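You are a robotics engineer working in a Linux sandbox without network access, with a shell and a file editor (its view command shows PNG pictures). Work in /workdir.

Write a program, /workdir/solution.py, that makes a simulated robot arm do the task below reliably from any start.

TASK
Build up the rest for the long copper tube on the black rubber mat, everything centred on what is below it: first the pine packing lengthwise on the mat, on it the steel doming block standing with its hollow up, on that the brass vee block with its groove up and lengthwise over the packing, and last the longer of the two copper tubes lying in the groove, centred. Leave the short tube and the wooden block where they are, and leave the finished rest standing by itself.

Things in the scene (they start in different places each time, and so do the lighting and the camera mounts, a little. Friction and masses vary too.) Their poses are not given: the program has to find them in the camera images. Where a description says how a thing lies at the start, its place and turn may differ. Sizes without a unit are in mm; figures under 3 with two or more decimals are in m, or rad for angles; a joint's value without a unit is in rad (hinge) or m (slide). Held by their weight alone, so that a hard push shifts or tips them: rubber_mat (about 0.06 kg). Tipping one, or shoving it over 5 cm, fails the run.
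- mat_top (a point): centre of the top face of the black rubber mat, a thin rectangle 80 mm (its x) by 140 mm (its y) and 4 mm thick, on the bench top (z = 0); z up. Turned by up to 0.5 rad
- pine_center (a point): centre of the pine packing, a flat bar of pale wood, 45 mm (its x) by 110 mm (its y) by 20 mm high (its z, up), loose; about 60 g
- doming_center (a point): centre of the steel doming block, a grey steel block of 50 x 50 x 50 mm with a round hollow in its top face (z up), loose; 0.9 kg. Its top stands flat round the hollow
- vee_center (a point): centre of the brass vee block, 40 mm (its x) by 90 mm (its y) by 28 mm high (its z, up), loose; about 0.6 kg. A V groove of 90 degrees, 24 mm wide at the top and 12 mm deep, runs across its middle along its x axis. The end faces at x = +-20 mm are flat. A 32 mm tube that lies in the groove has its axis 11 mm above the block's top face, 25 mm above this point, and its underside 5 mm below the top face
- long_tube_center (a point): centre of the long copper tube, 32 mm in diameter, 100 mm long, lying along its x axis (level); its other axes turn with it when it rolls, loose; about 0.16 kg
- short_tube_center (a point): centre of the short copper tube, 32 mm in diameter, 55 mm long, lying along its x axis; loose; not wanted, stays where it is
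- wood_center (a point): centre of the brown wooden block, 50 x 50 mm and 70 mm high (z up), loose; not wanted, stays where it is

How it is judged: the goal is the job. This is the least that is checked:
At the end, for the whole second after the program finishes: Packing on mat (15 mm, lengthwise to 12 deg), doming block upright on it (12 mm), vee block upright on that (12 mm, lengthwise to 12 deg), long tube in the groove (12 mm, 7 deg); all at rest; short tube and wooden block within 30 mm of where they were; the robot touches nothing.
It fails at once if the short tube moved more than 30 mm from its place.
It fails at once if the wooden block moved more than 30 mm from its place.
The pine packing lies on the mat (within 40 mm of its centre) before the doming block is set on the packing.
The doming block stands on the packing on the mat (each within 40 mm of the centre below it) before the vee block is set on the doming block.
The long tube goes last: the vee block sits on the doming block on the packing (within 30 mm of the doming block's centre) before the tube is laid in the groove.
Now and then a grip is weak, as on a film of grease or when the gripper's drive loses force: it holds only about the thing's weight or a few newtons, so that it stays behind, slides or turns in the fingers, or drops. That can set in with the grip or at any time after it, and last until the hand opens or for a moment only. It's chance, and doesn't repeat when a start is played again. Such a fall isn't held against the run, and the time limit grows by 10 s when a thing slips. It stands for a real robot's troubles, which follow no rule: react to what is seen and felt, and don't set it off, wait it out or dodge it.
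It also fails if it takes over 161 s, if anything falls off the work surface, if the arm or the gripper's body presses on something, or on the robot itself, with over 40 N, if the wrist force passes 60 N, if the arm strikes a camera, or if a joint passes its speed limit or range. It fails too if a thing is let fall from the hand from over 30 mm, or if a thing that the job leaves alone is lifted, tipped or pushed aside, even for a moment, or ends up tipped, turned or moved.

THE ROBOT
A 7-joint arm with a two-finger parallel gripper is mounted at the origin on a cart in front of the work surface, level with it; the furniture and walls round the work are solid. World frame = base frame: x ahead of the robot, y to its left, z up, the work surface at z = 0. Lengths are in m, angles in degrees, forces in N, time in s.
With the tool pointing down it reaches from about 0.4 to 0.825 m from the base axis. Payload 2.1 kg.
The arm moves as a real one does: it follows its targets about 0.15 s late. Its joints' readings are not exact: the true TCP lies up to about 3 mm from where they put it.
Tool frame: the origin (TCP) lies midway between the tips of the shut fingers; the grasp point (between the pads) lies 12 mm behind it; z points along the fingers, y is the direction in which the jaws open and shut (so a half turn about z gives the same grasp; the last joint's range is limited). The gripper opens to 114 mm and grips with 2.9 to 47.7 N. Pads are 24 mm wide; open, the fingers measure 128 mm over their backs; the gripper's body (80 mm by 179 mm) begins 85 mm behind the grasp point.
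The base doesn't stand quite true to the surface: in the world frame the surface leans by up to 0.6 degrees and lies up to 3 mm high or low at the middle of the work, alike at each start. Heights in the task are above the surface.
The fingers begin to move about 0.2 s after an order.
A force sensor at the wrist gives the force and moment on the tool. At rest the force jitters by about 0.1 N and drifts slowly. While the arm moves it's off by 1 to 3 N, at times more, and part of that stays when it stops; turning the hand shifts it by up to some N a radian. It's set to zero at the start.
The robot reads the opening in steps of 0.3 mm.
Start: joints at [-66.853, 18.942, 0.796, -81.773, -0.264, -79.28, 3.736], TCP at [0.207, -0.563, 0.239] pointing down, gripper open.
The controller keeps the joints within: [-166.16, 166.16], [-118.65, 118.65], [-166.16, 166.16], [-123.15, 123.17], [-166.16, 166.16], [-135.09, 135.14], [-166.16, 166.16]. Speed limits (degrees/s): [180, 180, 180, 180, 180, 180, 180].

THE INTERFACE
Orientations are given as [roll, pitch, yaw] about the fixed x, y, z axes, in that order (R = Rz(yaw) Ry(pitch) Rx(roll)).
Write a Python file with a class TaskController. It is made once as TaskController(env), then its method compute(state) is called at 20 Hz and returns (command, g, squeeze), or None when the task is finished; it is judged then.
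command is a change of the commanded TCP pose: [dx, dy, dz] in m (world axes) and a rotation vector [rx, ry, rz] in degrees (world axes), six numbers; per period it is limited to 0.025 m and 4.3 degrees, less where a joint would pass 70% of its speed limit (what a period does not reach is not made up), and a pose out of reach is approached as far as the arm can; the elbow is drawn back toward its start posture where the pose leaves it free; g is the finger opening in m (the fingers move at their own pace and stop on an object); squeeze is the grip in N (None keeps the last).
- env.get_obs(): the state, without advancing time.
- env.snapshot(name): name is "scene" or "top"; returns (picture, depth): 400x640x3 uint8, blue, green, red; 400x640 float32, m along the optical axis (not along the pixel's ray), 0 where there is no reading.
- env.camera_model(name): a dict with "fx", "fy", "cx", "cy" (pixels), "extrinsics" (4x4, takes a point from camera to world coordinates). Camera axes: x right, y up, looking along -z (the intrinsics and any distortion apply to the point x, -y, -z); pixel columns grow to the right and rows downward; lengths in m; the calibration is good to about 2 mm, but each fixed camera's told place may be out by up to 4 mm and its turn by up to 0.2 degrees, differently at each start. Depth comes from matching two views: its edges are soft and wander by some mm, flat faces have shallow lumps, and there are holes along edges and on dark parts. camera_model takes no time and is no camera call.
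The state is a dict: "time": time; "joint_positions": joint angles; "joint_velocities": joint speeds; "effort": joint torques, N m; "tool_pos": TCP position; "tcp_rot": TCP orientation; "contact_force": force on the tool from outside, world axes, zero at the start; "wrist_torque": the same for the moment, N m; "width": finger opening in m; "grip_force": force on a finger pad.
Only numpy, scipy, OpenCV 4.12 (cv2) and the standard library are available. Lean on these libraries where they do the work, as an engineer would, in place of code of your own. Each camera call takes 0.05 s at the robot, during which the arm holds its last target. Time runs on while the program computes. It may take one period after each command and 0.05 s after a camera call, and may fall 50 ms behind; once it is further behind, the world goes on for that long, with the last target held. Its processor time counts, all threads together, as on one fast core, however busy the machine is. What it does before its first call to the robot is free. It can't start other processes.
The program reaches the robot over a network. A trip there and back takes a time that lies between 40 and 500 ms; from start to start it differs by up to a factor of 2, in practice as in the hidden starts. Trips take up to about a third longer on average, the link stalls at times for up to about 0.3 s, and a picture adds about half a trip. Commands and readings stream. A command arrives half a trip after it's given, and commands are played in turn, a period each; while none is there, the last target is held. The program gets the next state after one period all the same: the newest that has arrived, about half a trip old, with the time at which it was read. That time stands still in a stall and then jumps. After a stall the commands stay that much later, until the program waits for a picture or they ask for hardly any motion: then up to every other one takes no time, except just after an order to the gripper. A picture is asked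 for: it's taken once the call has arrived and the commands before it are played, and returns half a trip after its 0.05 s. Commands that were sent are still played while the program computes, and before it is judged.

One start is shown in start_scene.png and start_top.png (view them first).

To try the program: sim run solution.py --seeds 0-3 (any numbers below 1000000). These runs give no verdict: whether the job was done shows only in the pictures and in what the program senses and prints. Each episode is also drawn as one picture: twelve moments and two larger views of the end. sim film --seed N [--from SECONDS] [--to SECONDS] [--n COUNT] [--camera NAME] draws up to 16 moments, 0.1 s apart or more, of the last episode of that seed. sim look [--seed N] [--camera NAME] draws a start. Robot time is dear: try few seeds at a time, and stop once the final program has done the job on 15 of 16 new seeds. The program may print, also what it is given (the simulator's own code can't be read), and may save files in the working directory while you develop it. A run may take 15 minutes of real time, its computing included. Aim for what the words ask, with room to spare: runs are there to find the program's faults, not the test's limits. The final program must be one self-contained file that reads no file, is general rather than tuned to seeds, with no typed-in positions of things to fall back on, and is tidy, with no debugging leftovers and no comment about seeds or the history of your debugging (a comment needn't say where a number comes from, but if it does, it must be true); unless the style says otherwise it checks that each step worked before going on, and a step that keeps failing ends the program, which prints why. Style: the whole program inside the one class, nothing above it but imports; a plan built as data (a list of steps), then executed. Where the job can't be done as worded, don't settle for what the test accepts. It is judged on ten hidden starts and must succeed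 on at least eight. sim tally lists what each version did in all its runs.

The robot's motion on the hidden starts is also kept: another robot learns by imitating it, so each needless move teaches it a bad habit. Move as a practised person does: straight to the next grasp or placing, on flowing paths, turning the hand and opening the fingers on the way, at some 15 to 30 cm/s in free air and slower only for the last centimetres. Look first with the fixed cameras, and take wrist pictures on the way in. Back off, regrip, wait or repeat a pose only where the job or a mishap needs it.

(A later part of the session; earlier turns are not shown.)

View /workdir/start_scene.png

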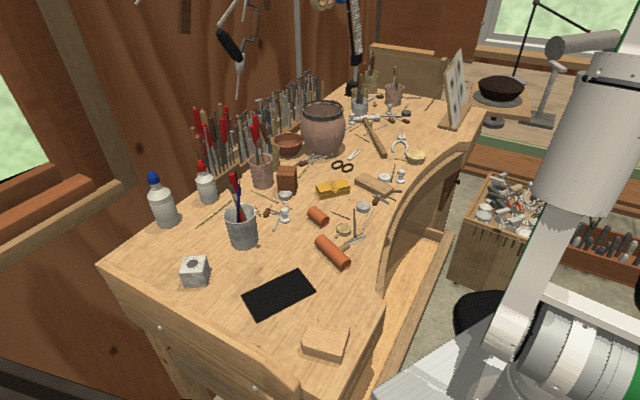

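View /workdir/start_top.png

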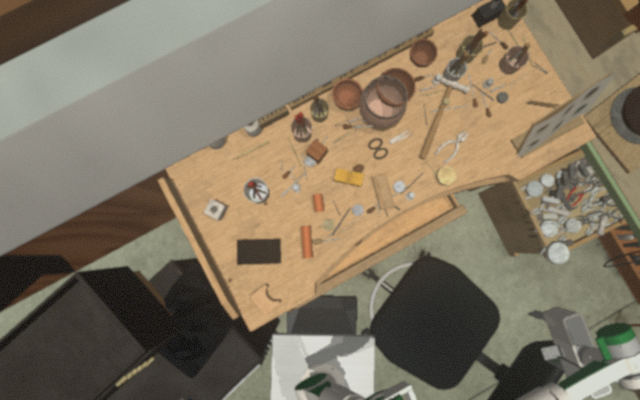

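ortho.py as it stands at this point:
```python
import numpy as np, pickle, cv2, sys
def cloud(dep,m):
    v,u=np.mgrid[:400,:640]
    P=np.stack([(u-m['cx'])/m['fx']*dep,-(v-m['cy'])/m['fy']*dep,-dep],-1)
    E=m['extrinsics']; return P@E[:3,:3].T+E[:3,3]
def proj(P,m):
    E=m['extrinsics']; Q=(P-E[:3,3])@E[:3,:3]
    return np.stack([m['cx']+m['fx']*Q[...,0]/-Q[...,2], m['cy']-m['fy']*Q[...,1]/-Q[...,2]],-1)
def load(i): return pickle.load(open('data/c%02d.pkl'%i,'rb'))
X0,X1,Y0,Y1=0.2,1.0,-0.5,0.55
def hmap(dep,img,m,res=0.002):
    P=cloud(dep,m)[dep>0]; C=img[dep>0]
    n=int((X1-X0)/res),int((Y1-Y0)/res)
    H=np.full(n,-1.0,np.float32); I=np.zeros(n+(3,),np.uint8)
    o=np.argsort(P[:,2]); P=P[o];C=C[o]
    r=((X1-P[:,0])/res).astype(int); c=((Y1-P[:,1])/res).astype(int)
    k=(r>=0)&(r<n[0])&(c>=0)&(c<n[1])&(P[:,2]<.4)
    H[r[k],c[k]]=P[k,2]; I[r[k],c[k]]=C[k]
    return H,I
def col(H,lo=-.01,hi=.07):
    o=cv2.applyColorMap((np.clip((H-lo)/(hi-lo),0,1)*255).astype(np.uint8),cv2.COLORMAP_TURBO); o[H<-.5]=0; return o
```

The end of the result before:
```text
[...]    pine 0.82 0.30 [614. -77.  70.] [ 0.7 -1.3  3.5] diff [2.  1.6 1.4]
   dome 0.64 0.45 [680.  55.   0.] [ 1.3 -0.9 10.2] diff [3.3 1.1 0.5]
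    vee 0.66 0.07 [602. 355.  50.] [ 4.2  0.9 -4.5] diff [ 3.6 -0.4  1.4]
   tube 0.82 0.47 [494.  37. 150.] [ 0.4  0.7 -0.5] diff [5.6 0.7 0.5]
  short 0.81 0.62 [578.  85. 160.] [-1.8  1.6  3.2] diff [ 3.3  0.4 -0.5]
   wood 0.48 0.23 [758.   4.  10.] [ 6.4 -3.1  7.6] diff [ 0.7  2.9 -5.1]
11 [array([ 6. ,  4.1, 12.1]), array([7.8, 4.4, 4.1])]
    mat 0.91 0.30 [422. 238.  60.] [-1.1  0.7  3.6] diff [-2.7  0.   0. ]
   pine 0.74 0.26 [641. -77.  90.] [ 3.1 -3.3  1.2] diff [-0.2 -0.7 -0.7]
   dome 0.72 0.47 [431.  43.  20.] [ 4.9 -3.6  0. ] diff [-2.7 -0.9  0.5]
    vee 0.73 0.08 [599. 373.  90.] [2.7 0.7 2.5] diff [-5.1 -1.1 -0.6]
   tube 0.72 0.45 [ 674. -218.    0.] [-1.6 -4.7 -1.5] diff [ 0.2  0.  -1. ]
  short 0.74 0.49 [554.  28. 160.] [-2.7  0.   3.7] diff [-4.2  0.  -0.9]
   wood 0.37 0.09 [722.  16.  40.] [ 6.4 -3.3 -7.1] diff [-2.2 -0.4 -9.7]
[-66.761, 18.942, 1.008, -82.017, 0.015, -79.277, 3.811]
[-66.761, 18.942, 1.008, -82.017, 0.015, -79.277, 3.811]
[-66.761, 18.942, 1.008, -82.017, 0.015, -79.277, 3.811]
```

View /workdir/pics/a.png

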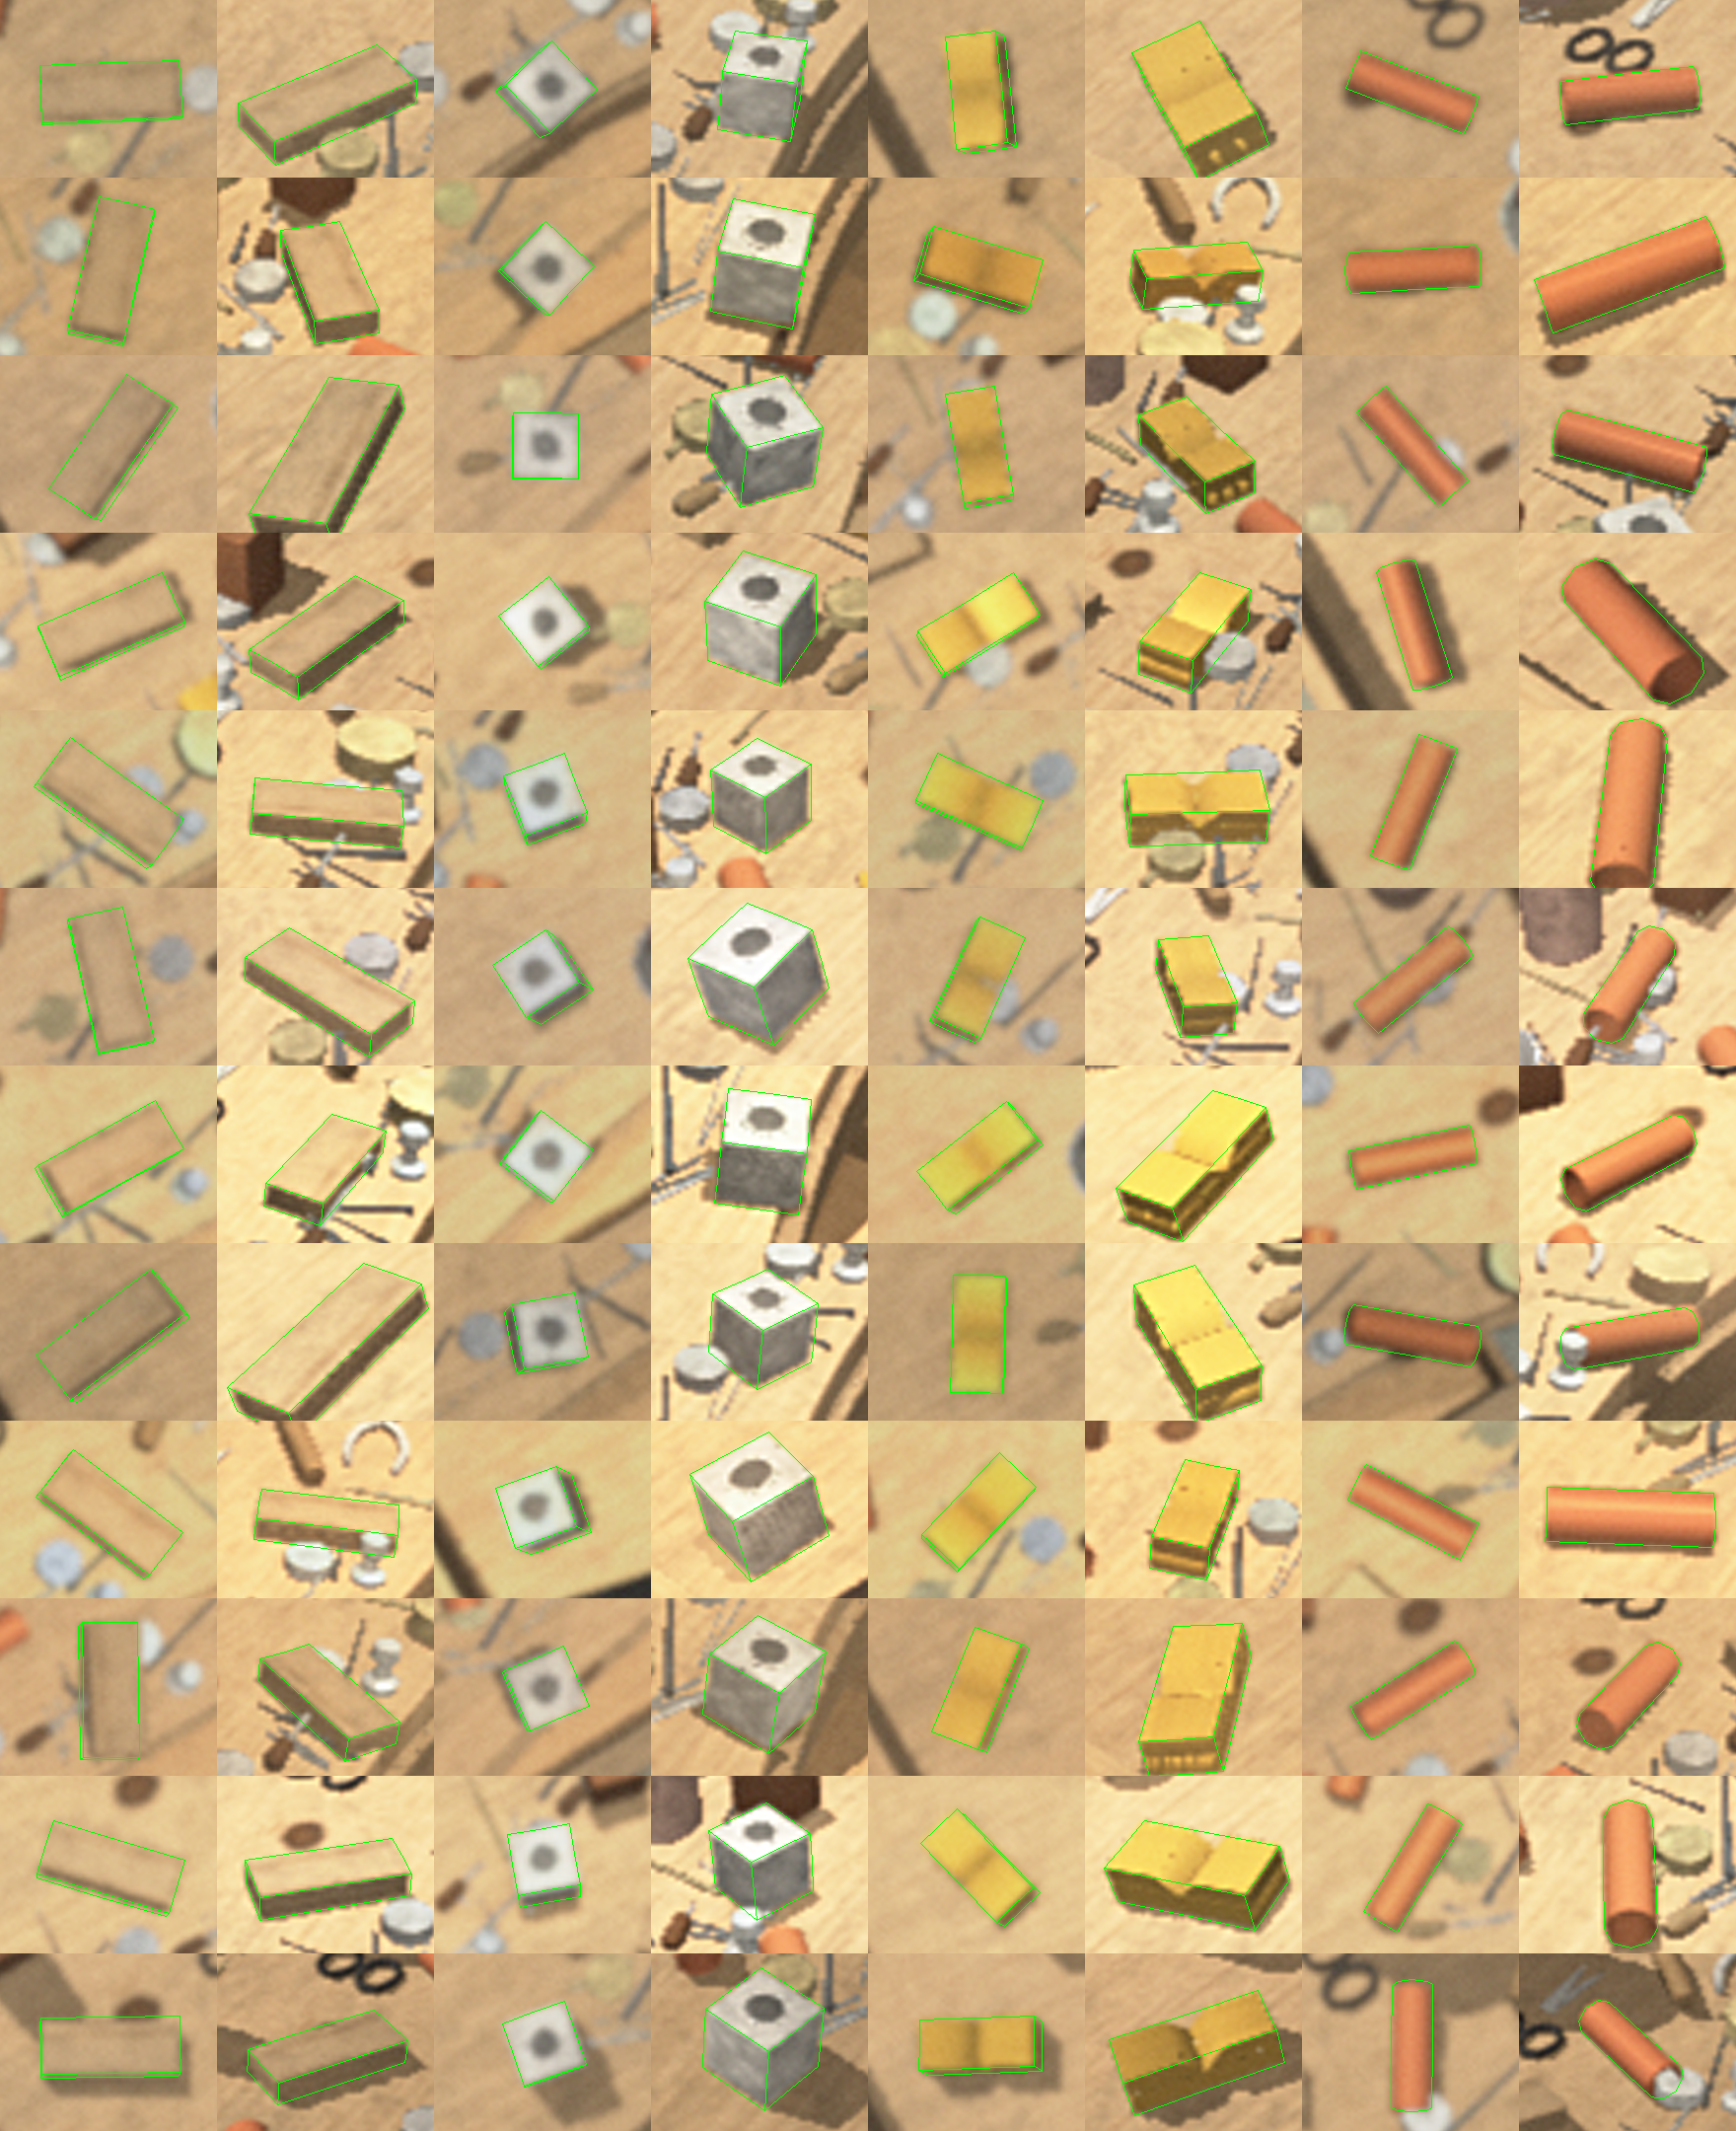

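```bash
cd /workdir; cat > exp.py <<'E'
import numpy as np, pickle
from scipy.spatial.transform import Rotation as Rot
class TaskController:
    def __init__(s, env):
        s.env=env; s.g=0.114; s.f=20; s.gen=None; s.log=[]; s.pics=[]
    def compute(s, st):
        s.st=st
        if s.gen is None:
            s.p=st['tool_pos'].copy(); s.R=Rot.from_euler('xyz',st['tcp_rot'],degrees=True); s.gen=s.run()
        r=next(s.gen,None)
        if r is None:
            pickle.dump((s.log,s.pics),open('/workdir/exp.pkl','wb')); return None
        p,R=r; c=np.r_[p-s.p,(R*s.R.inv()).as_rotvec(degrees=True)]; s.p,s.R=p,R
        s.log.append((p.copy(),s.g,st))
        return c,s.g,s.f
    def go(s,p,yaw,v=.2):
        p0,R0=s.p.copy(),s.R; p=np.array(p); rv=(Rot.from_euler('xyz',[180,0,yaw],degrees=True)*R0.inv()).as_rotvec()
        n=int(max(np.linalg.norm(p-p0)/v,np.linalg.norm(rv)/.8,.4)*20*1.3)
        for i in range(1,n+1):
            f=.5-.5*np.cos(np.pi*i/n); yield p0+(p-p0)*f, Rot.from_rotvec(rv*f)*R0
    def wait(s,n):
        for _ in range(n): yield s.p,s.R
    def snap(s):
        s.pics.append(({n:(s.env.snapshot(n),s.env.camera_model(n)) for n in('top','scene')},s.st))
    def run(s):
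        s.g=0
        yield from s.go([.5,-.35,.15],-30)
        for x,y,yaw in((.66,-.24,-30),(.45,0.0,0),(.62,-.07,0),(.45,.30,20)):
            yield from s.go([x,y,.13],yaw)
            yield from s.go([x,y,.02],yaw)
            yield from s.wait(12)
            f0=s.st['contact_force'][2]; print('err',(s.st['tool_pos']-s.p)*1000,s.st['contact_force'],s.st['tcp_rot'])
            while s.st['contact_force'][2]-f0<3 and s.p[2]>-.015: yield s.p-[0,0,.0003],s.R
            yield from s.wait(10)
            print('touch',s.p,s.st['tool_pos'],s.st['contact_force'])
            if y>.2:
                yield from s.go([x,y,.03],yaw); s.g=.06; yield from s.go([x,y,.1],yaw); yield from s.wait(15); s.snap()
                s.g=.114; yield from s.go([.45,.15,.1],-27); yield from s.wait(15); s.snap()
            else: yield from s.go([x,y,.13],yaw)
E
sim run exp.py --seeds 0; python3 - <<'E'
import pickle,numpy as np,cv2
np.set_printoptions(precision=2,suppress=True,linewidth=200)
log,pics=pickle.load(open('/workdir/exp.pkl','rb'))
for i,(p,g,st) in enumerate(log):
    if i<45 and i%2==0 or (150<i<235 and i%2==0): print(i,'%.2f'%st['time'],p*1000,st['tool_pos']*1000,st['contact_force'],'%.1f %.1f'%(st['width']*1000,st['grip_force']))
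cv2.imwrite('pics/a.png',cv2.resize(np.vstack([np.hstack([p[0][n][0][0] for n in p[0]]) for p in pics]),None,fx=1.5,fy=1.5))
E
```

View /workdir/pics/a.png

```text
seed 0: ran (40.29 s)
  peaks (forces smoothed over 0.04 s; joint_speed as a share of its limit): {'wrist_N': 17.41, 'joint_speed': 0.22}
  printed:
    err [-3.17578585 -3.47233431  2.91044093] [-5.09714963 -0.78668894 -0.1894545 ] [179.68417465  -0.33972763 -30.18770709]
    touch [ 0.66  -0.24  -0.001] [ 0.65659594 -0.24326393  0.00405681] [-4.81856742 -0.23255967  8.81520008]
    err [-3.81388788 -3.21099946  2.48454557] [-7.20637747 -3.45114798  0.10399776] [ 1.79671133e+02 -2.91932068e-01 -1.59312822e-01]
    touch [ 0.45    0.     -0.0022] [ 0.44631348 -0.00316829  0.00231498] [-7.88814526 -2.27584766 14.68434638]
    err [-2.96101194 -2.95285349  2.85128326] [-7.37464138 -3.3183338  -0.15313467] [ 1.79668468e+02 -3.49497219e-01 -1.26280560e-01]
    touch [ 0.62   -0.07   -0.0028] [ 0.61630145 -0.07318435  0.00415895] [-10.91307648  -1.78489487  15.96363039]
    err [-2.0603011  -4.25058463  4.04069329] [-8.40031052 -5.06413914 -0.38844132] [179.65182891  -0.29989671  19.64461714]
    touch [ 0.45    0.3    -0.0019] [0.44696305 0.29734696 0.00434302] [-9.41264662 -5.55882132 16.06500111]
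seed 0 drawn, picture: /workdir/pics/film_13_0.png
1 run
0 0.00 [ 211.3  -559.66  236.27] [ 210.98 -559.9   236.37] [0. 0. 0.] 113.7 0.0
2 0.00 [ 213.88 -557.8   235.5 ] [ 210.98 -559.9   236.37] [0. 0. 0.] 113.7 0.0
4 0.11 [ 218.98 -554.09  233.98] [ 210.63 -560.02  236.38] [-0.46 -0.1   0.07] 113.7 0.0
6 0.19 [ 226.51 -548.62  231.73] [ 210.76 -559.97  236.37] [-0.57  0.    0.05] 113.7 0.0
8 0.27 [ 236.35 -541.47  228.79] [ 210.62 -560.02  236.54] [-0.5  -0.31 -0.17] 113.7 0.0
10 0.41 [ 248.31 -532.79  225.21] [ 211.71 -559.56  237.1 ] [-1.02 -0.51  0.27] 105.1 0.0
12 0.49 [ 262.19 -522.71  221.07] [ 213.61 -557.58  236.1 ] [-1.2  -0.32 -0.08] 94.4 0.0
14 0.61 [ 277.73 -511.42  216.42] [ 222.1  -551.78  233.73] [-1.37 -0.13  0.05] 79.0 0.0
16 0.70 [ 294.66 -499.13  211.36] [ 231.47 -545.29  231.11] [-1.73 -0.23 -0.02] 66.6 0.0
18 0.79 [ 312.68 -486.04  205.98] [ 242.62 -537.43  227.95] [-1.65  0.26 -0.45] 54.2 0.0
20 0.89 [ 331.45 -472.41  200.37] [ 256.47 -527.56  223.94] [-1.77 -0.6  -0.82] 40.6 0.0
22 1.01 [ 350.66 -458.46  194.63] [ 274.54 -514.55  218.61] [-1.27  0.2  -0.39] 24.9 0.0
24 1.09 [ 369.95 -444.44  188.86] [ 288.54 -504.44  214.45] [-2.11 -0.05 -0.04] 13.6 0.0
26 1.20 [ 388.99 -430.62  183.17] [ 307.82 -490.47  208.69] [-1.49  0.69 -0.44] 2.1 0.0
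28 1.29 [ 407.43 -417.23  177.66] [ 324.98 -478.04  203.59] [-3.34 -0.5  -0.1 ] 0.6 0.0
30 1.39 [ 424.94 -404.51  172.43] [ 344.45 -463.82  198.28] [-2.83  0.67 -0.57] 0.6 0.0
32 1.50 [ 441.21 -392.7   167.57] [ 366.22 -448.    193.77] [-2.6   0.93 -0.04] 0.6 0.0
34 1.61 [ 455.95 -381.99  163.16] [ 386.49 -433.24  188.32] [-3.32  0.9   0.42] 0.6 0.0
36 1.70 [ 468.9  -372.59  159.29] [ 403.13 -421.1   182.9 ] [-3.69 -0.2  -0.22] 0.6 0.0
38 1.81 [ 479.83 -364.65  156.03] [ 421.52 -407.67  176.32] [-4.09  0.05 -0.65] 0.6 0.0
40 1.91 [ 488.53 -358.33  153.43] [ 436.81 -395.73  170.21] [-3.67 -0.75 -0.04] 0.6 0.0
42 2.00 [ 494.87 -353.73  151.53] [ 449.01 -385.24  164.62] [-4.41 -0.41 -0.25] 0.6 0.0
44 2.11 [ 498.71 -350.94  150.39] [ 463.05 -375.36  160.29] [-4.53 -0.31 -0.14] 0.6 0.0
152 7.50 [ 660.  -240.     3.5] [ 656.87 -243.35    8.52] [-4.88 -0.83 -0.06] 0.6 0.0
154 7.60 [ 660.  -240.     2.9] [ 656.94 -243.37    7.98] [-4.84 -0.68 -0.16] 0.6 0.0
156 7.71 [ 660.  -240.     2.3] [ 657.03 -243.4     7.4 ] [-4.87 -0.55 -0.14] 0.6 0.0
158 7.80 [ 660.  -240.     1.7] [ 657.11 -243.43    6.9 ] [-4.66 -0.45 -0.15] 0.6 0.0
160 7.91 [ 660.  -240.     1.1] [ 657.21 -243.46    6.32] [-4.79 -0.51  0.  ] 0.6 0.0
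162 7.99 [ 660.  -240.     0.5] [ 657.18 -243.46    5.81] [-5.   -0.88 -0.09] 0.6 0.0
164 8.11 [ 660.  -240.    -0.1] [ 656.79 -243.32    4.82] [-4.7  -0.66 -0.  ] 0.6 0.0
166 8.21 [ 660.  -240.    -0.7] [ 656.64 -243.28    4.24] [-4.93 -0.55  0.95] 0.6 0.3
168 8.31 [ 660. -240.   -1.] [ 656.63 -243.27    4.18] [-4.95 -0.54  2.99] 0.6 1.4
170 8.40 [ 660. -240.   -1.] [ 656.62 -243.27    4.13] [-4.9  -0.48  4.96] 0.6 2.5
172 8.49 [ 660. -240.   -1.] [ 656.61 -243.27    4.09] [-4.79 -0.29  6.79] 0.6 3.4
174 8.61 [ 660. -240.   -1.] [ 656.6  -243.27    4.07] [-4.9  -0.24  8.35] 0.6 4.2
176 8.70 [ 660. -240.   -1.] [ 656.6  -243.26    4.06] [-4.79 -0.16  8.61] 0.6 4.3
178 8.81 [ 660.   -240.      0.12] [ 656.6  -243.26    4.06] [-4.82 -0.23  8.82] 0.6 4.4
180 8.91 [ 660.   -240.      8.81] [ 656.59 -243.26    4.05] [-4.81 -0.26  8.95] 0.6 4.4
182 8.99 [ 660.   -240.     25.03] [ 656.6  -243.26    4.05] [-4.81 -0.16  9.1 ] 0.6 4.5
184 9.11 [ 660.   -240.     46.58] [ 656.6  -243.26    4.05] [-4.87 -0.26  9.05] 0.6 4.5
186 9.21 [ 660.   -240.     70.54] [ 656.61 -243.26    4.1 ] [-5.01 -0.69  6.61] 0.6 3.4
188 9.31 [ 660.  -240.    93.7] [ 651.14 -241.24    6.69] [-5.27 -1.16 -1.62] 0.6 0.0
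190 9.40 [ 660.   -240.    112.91] [ 651.81 -241.76   20.66] [-6.09 -1.01  0.2 ] 0.6 0.0
192 9.45 [ 660.   -240.    125.58] [ 654.72 -242.64   31.36] [-3.51 -1.05  0.04] 0.6 0.0
194 9.61 [ 660. -240.  130.] [ 655.24 -243.32   67.88] [-3.76 -1.17  1.07] 0.6 0.0
196 9.71 [ 658.77 -238.59  130.  ] [ 655.42 -243.87   90.53] [-5.35 -1.02 -0.34] 0.6 0.0
198 9.81 [ 655.11 -234.41  130.  ] [ 655.86 -243.48  109.38] [-5.01 -0.98  0.28] 0.6 0.0
200 9.91 [ 649.1  -227.54  130.  ] [ 656.07 -243.06  122.41] [-5.23 -0.48  0.16] 0.6 0.0
202 10.01 [ 640.88 -218.15  130.  ] [ 655.98 -242.6   128.45] [-5.25 -0.78 -0.24] 0.6 0.0
204 10.11 [ 630.65 -206.46  130.  ] [ 655.71 -241.89  131.58] [-3.77 -1.15  0.07] 0.6 0.0
206 10.21 [ 618.65 -192.75  130.  ] [ 651.31 -239.52  132.69] [-5.28 -0.78 -0.25] 0.6 0.0
208 10.30 [ 605.16 -177.33  130.  ] [ 644.96 -234.79  132.55] [-4.98 -1.92  0.23] 0.6 0.0
210 10.40 [ 590.49 -160.56  130.  ] [ 637.52 -223.88  132.52] [-5.38 -0.65  0.12] 0.6 0.0
212 10.50 [ 574.99 -142.85  130.  ] [ 627.92 -211.89  132.7 ] [-5.05 -1.51  0.61] 0.6 0.0
214 10.61 [ 559.02 -124.6   130.  ] [ 615.24 -197.34  132.89] [-5.16 -2.11 -0.13] 0.6 0.0
216 10.70 [ 542.96 -106.24  130.  ] [ 603.09 -183.56  133.06] [-4.72 -1.97  0.97] 0.6 0.0
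218 10.81 [527.18 -88.2  130.  ] [ 587.53 -165.55  133.22] [-6.38 -2.59  0.06] 0.6 0.0
220 10.91 [512.05 -70.91 130.  ] [ 572.31 -147.8   133.36] [-5.11 -2.37 -0.28] 0.6 0.0
222 10.97 [497.93 -54.77 130.  ] [ 561.88 -135.55  133.44] [-6.06 -2.3   0.07] 0.6 0.0
224 11.11 [485.14 -40.16 130.  ] [ 540.91 -110.18  133.57] [-6.47 -2.99 -0.59] 0.6 0.0
226 11.21 [473.99 -27.42 130.  ] [525.29 -92.04 133.65] [-7.23 -1.32 -0.74] 0.6 0.0
228 11.28 [464.75 -16.85 130.  ] [515.15 -80.46 133.69] [-7.5  -2.25  0.39] 0.6 0.0
230 11.40 [457.61  -8.7  130.  ] [497.27 -60.01 133.74] [-6.95 -2.96 -0.58] 0.6 0.0
232 11.50 [452.76  -3.16 130.  ] [484.37 -45.3  133.75] [-7.27 -2.87 -1.58] 0.6 0.0
234 11.61 [450.31  -0.35 130.  ] [472.16 -31.46 133.65] [-7.86 -3.14  0.11] 0.6 0.0
```

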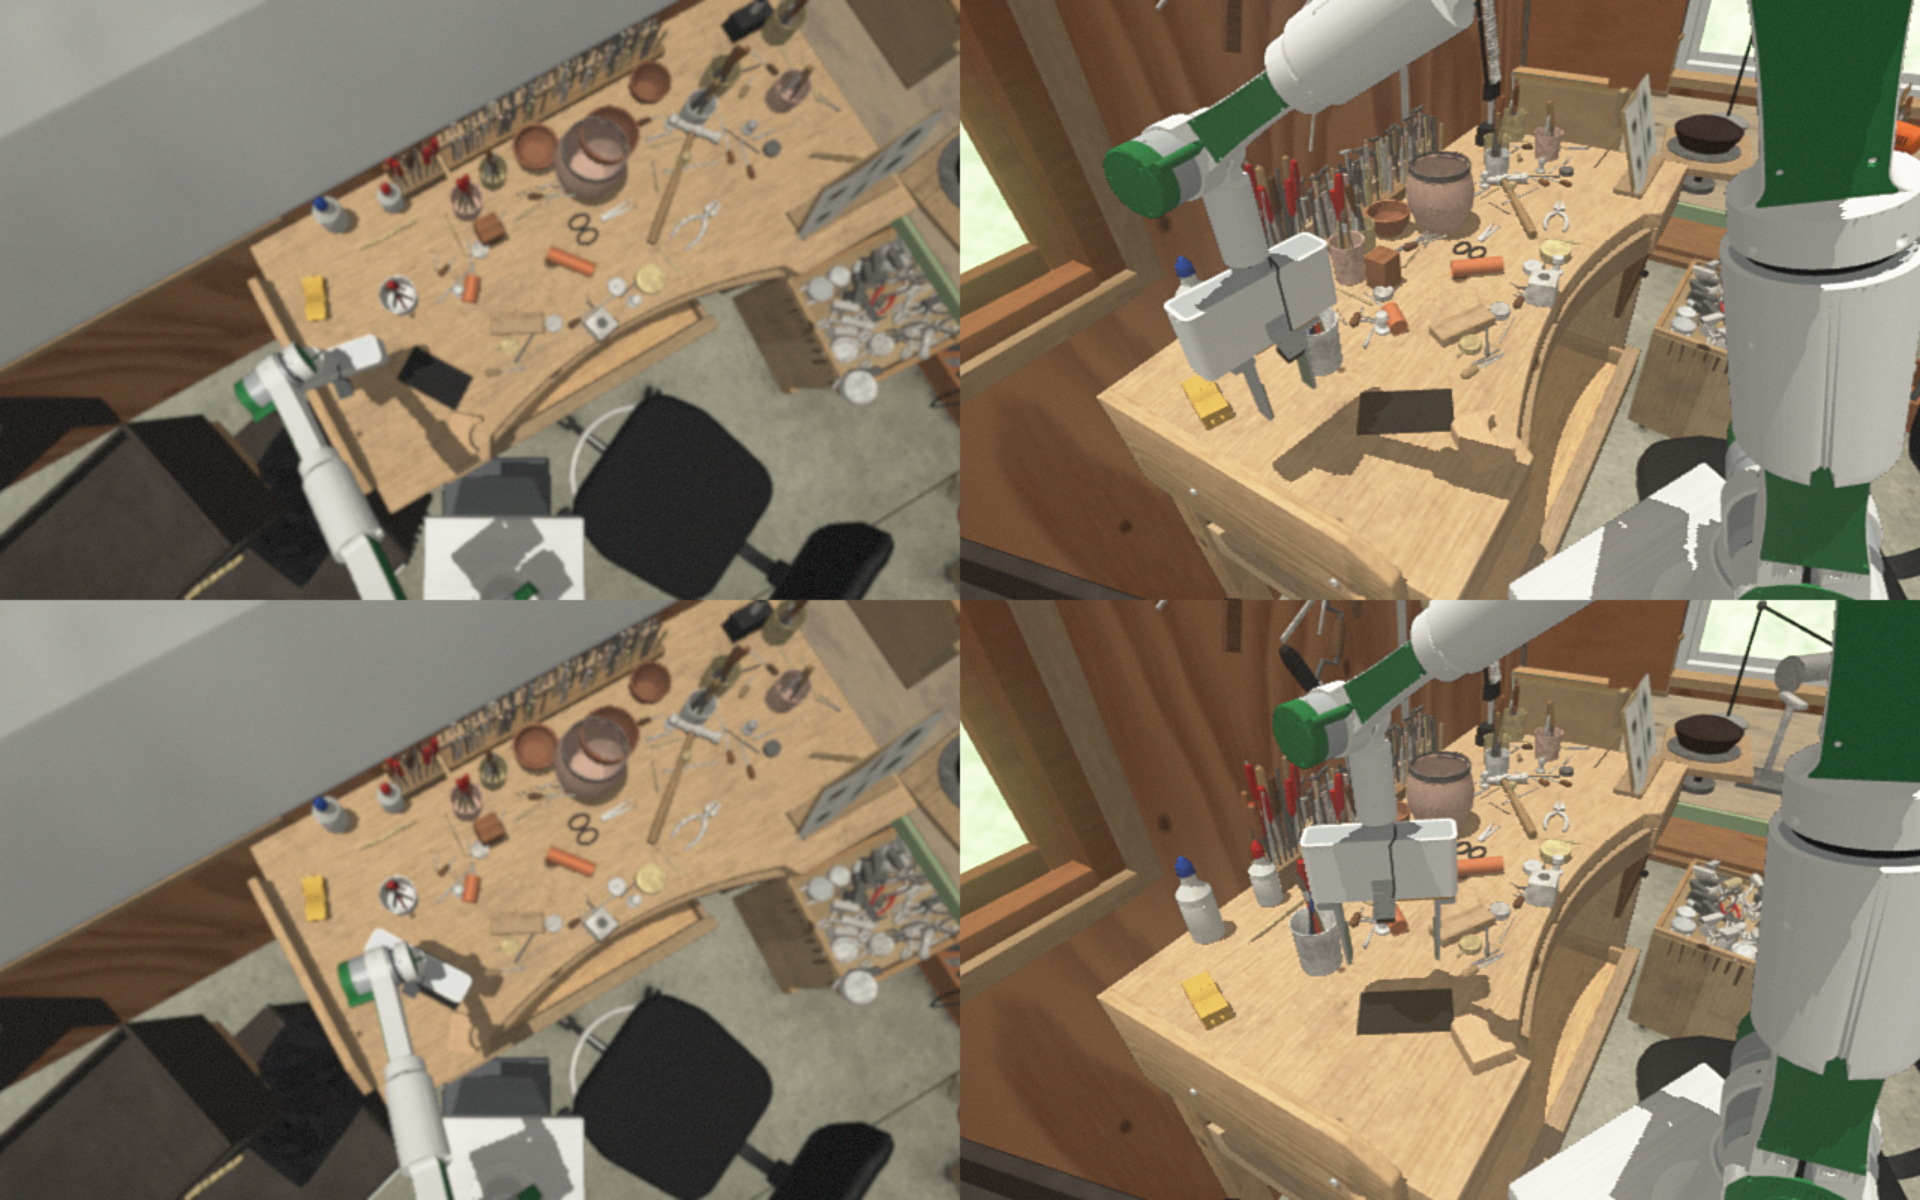

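```bash
cd /workdir; python3 - <<'E'
from ortho import *
from scipy.spatial.transform import Rotation as Rot
log,pics=pickle.load(open('exp.pkl','rb'))
im=np.zeros((900,1400,3),np.uint8)
for v,st in pics:
  for n,c in (('top',(0,255,0)),('scene',(0,160,255))):
    (img,dep),m=v[n]; g=cv2.morphologyEx(dep,cv2.MORPH_GRADIENT,np.ones((3,3)))
    P=cloud(dep,m)[(dep>0)&(g<.02)]; P=P[P[:,2]>.09]
    Q=(P-st['tool_pos'])@Rot.from_euler('xyz',st['tcp_rot'],degrees=True).as_matrix()
    Q=Q[(abs(Q[:,:2])<.17).all(1)&(Q[:,2]>-.42)]*2000
    for k in(0,1): im[(Q[:,2]+860).astype(int).clip(0,899),(Q[:,k]+350+700*k).astype(int)]=c
im=cv2.dilate(im,np.ones((2,2)))
for z in range(0,450,50): cv2.line(im,(0,860-2*z),(1400,860-2*z),(70,70,70)); cv2.putText(im,str(z),(0,860-2*z),0,.5,(255,)*3)
for x in range(-150,151,50):
  for k in (0,1): cv2.line(im,(350+700*k+2*x,0),(350+700*k+2*x,900),(70,70,70)); cv2.putText(im,str(x),(350+700*k+2*x,890),0,.5,(255,)*3)
cv2.imwrite('pics/a.png',im)
rows=[]
for i in range(6):
    d=load(i); H=np.full((170,250),-1,np.float32)
    for n,o in(('top','scene'),('scene','top')):
        dep=d[n][0][1]; hi=cv2.dilate(dep,np.ones((3,3))); lo=cv2.erode(np.where(dep>0,dep,9).astype(np.float32),np.ones((3,3)))
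        P=cloud(dep,d[n+'_m'])[(dep>0)&(hi-lo<.04)]; P=P[(P[:,2]<.45)&(P[:,2]>-.02)]
        m=d[o+'_m']; od=cv2.erode(d[o][0][1],np.ones((5,5))); uv=proj(P,m).round().astype(int); z=-((P-m['extrinsics'][:3,3])@m['extrinsics'][:3,2])
        ok=(uv[:,0]>=0)&(uv[:,0]<640)&(uv[:,1]>=0)&(uv[:,1]<400)
        P=P[~(ok&(od[uv[:,1].clip(0,399),uv[:,0].clip(0,639)]>z+.025))]
        r=((.9-P[:,0])/.004).astype(int); c=((.55-P[:,1])/.004).astype(int); k=(r>=0)&(r<170)&(c>=0)&(c<250)
        np.maximum.at(H,(r[k],c[k]),P[k,2])
    rows.append(cv2.resize(col(H,0,.22),None,fx=3,fy=3,interpolation=0))
cv2.imwrite('pics/b.png',np.vstack([np.hstack(rows[k*2:k*2+2]) for k in range(3)]))
E
```

View /workdir/pics/a.png

View /workdir/pics/b.png

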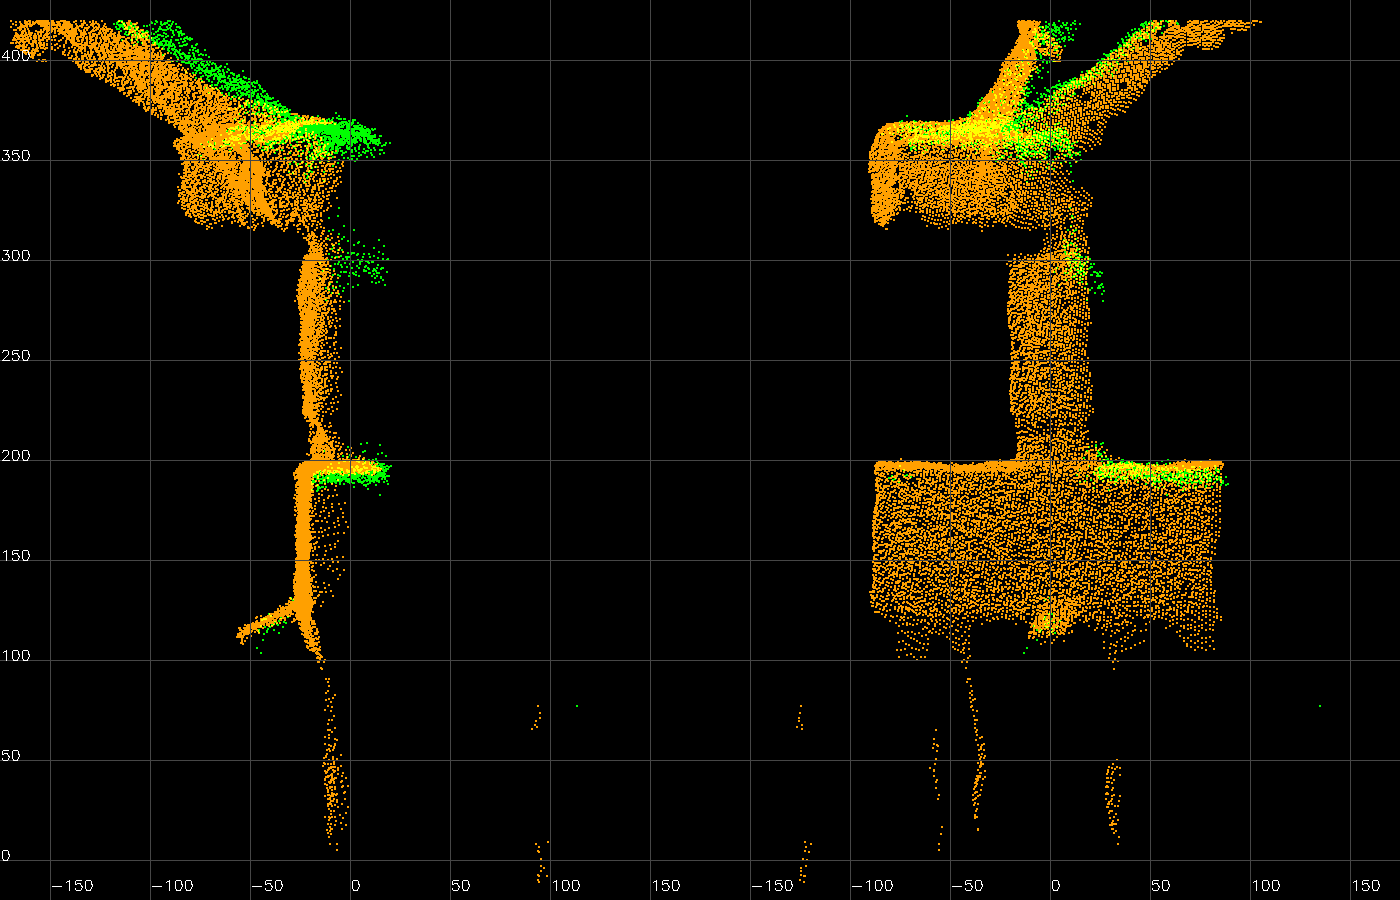

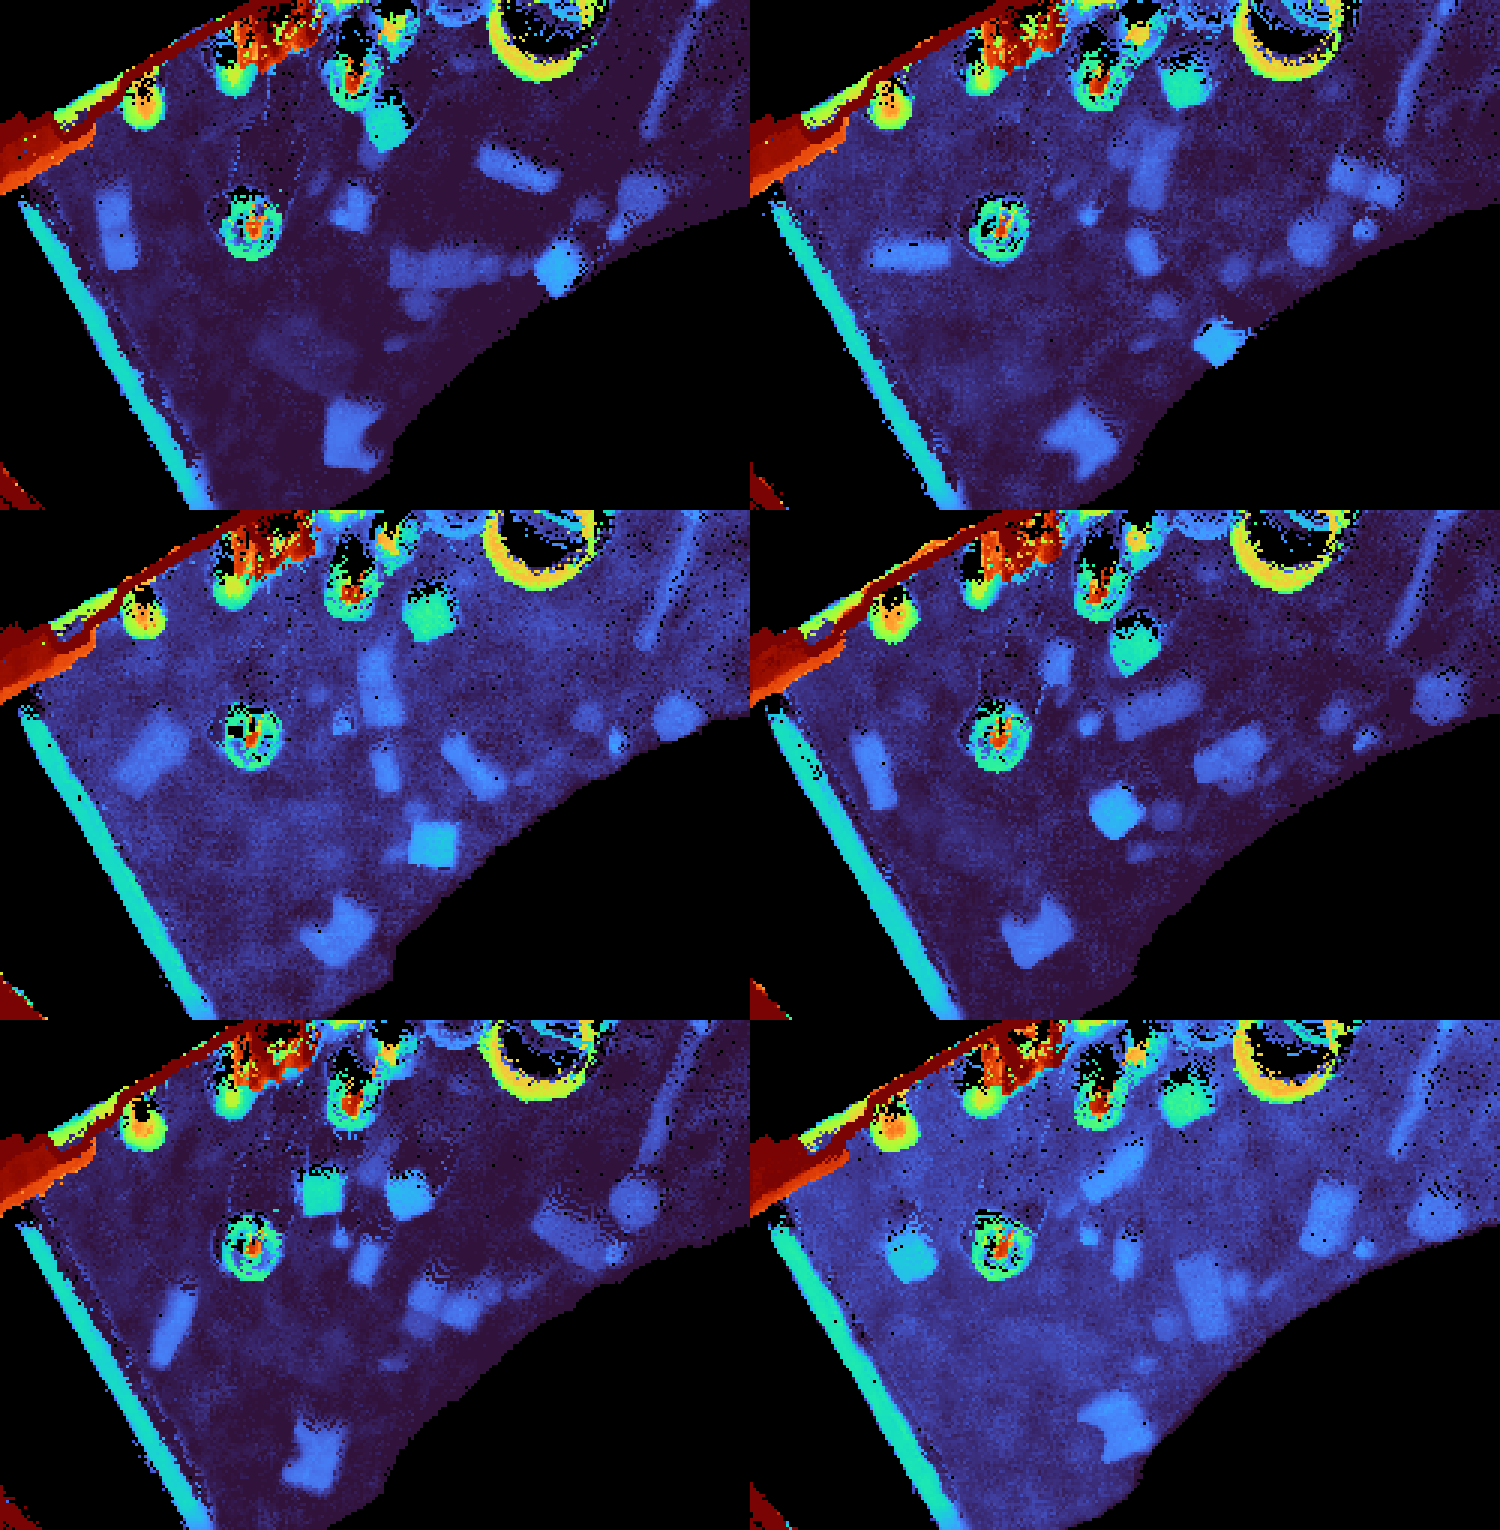

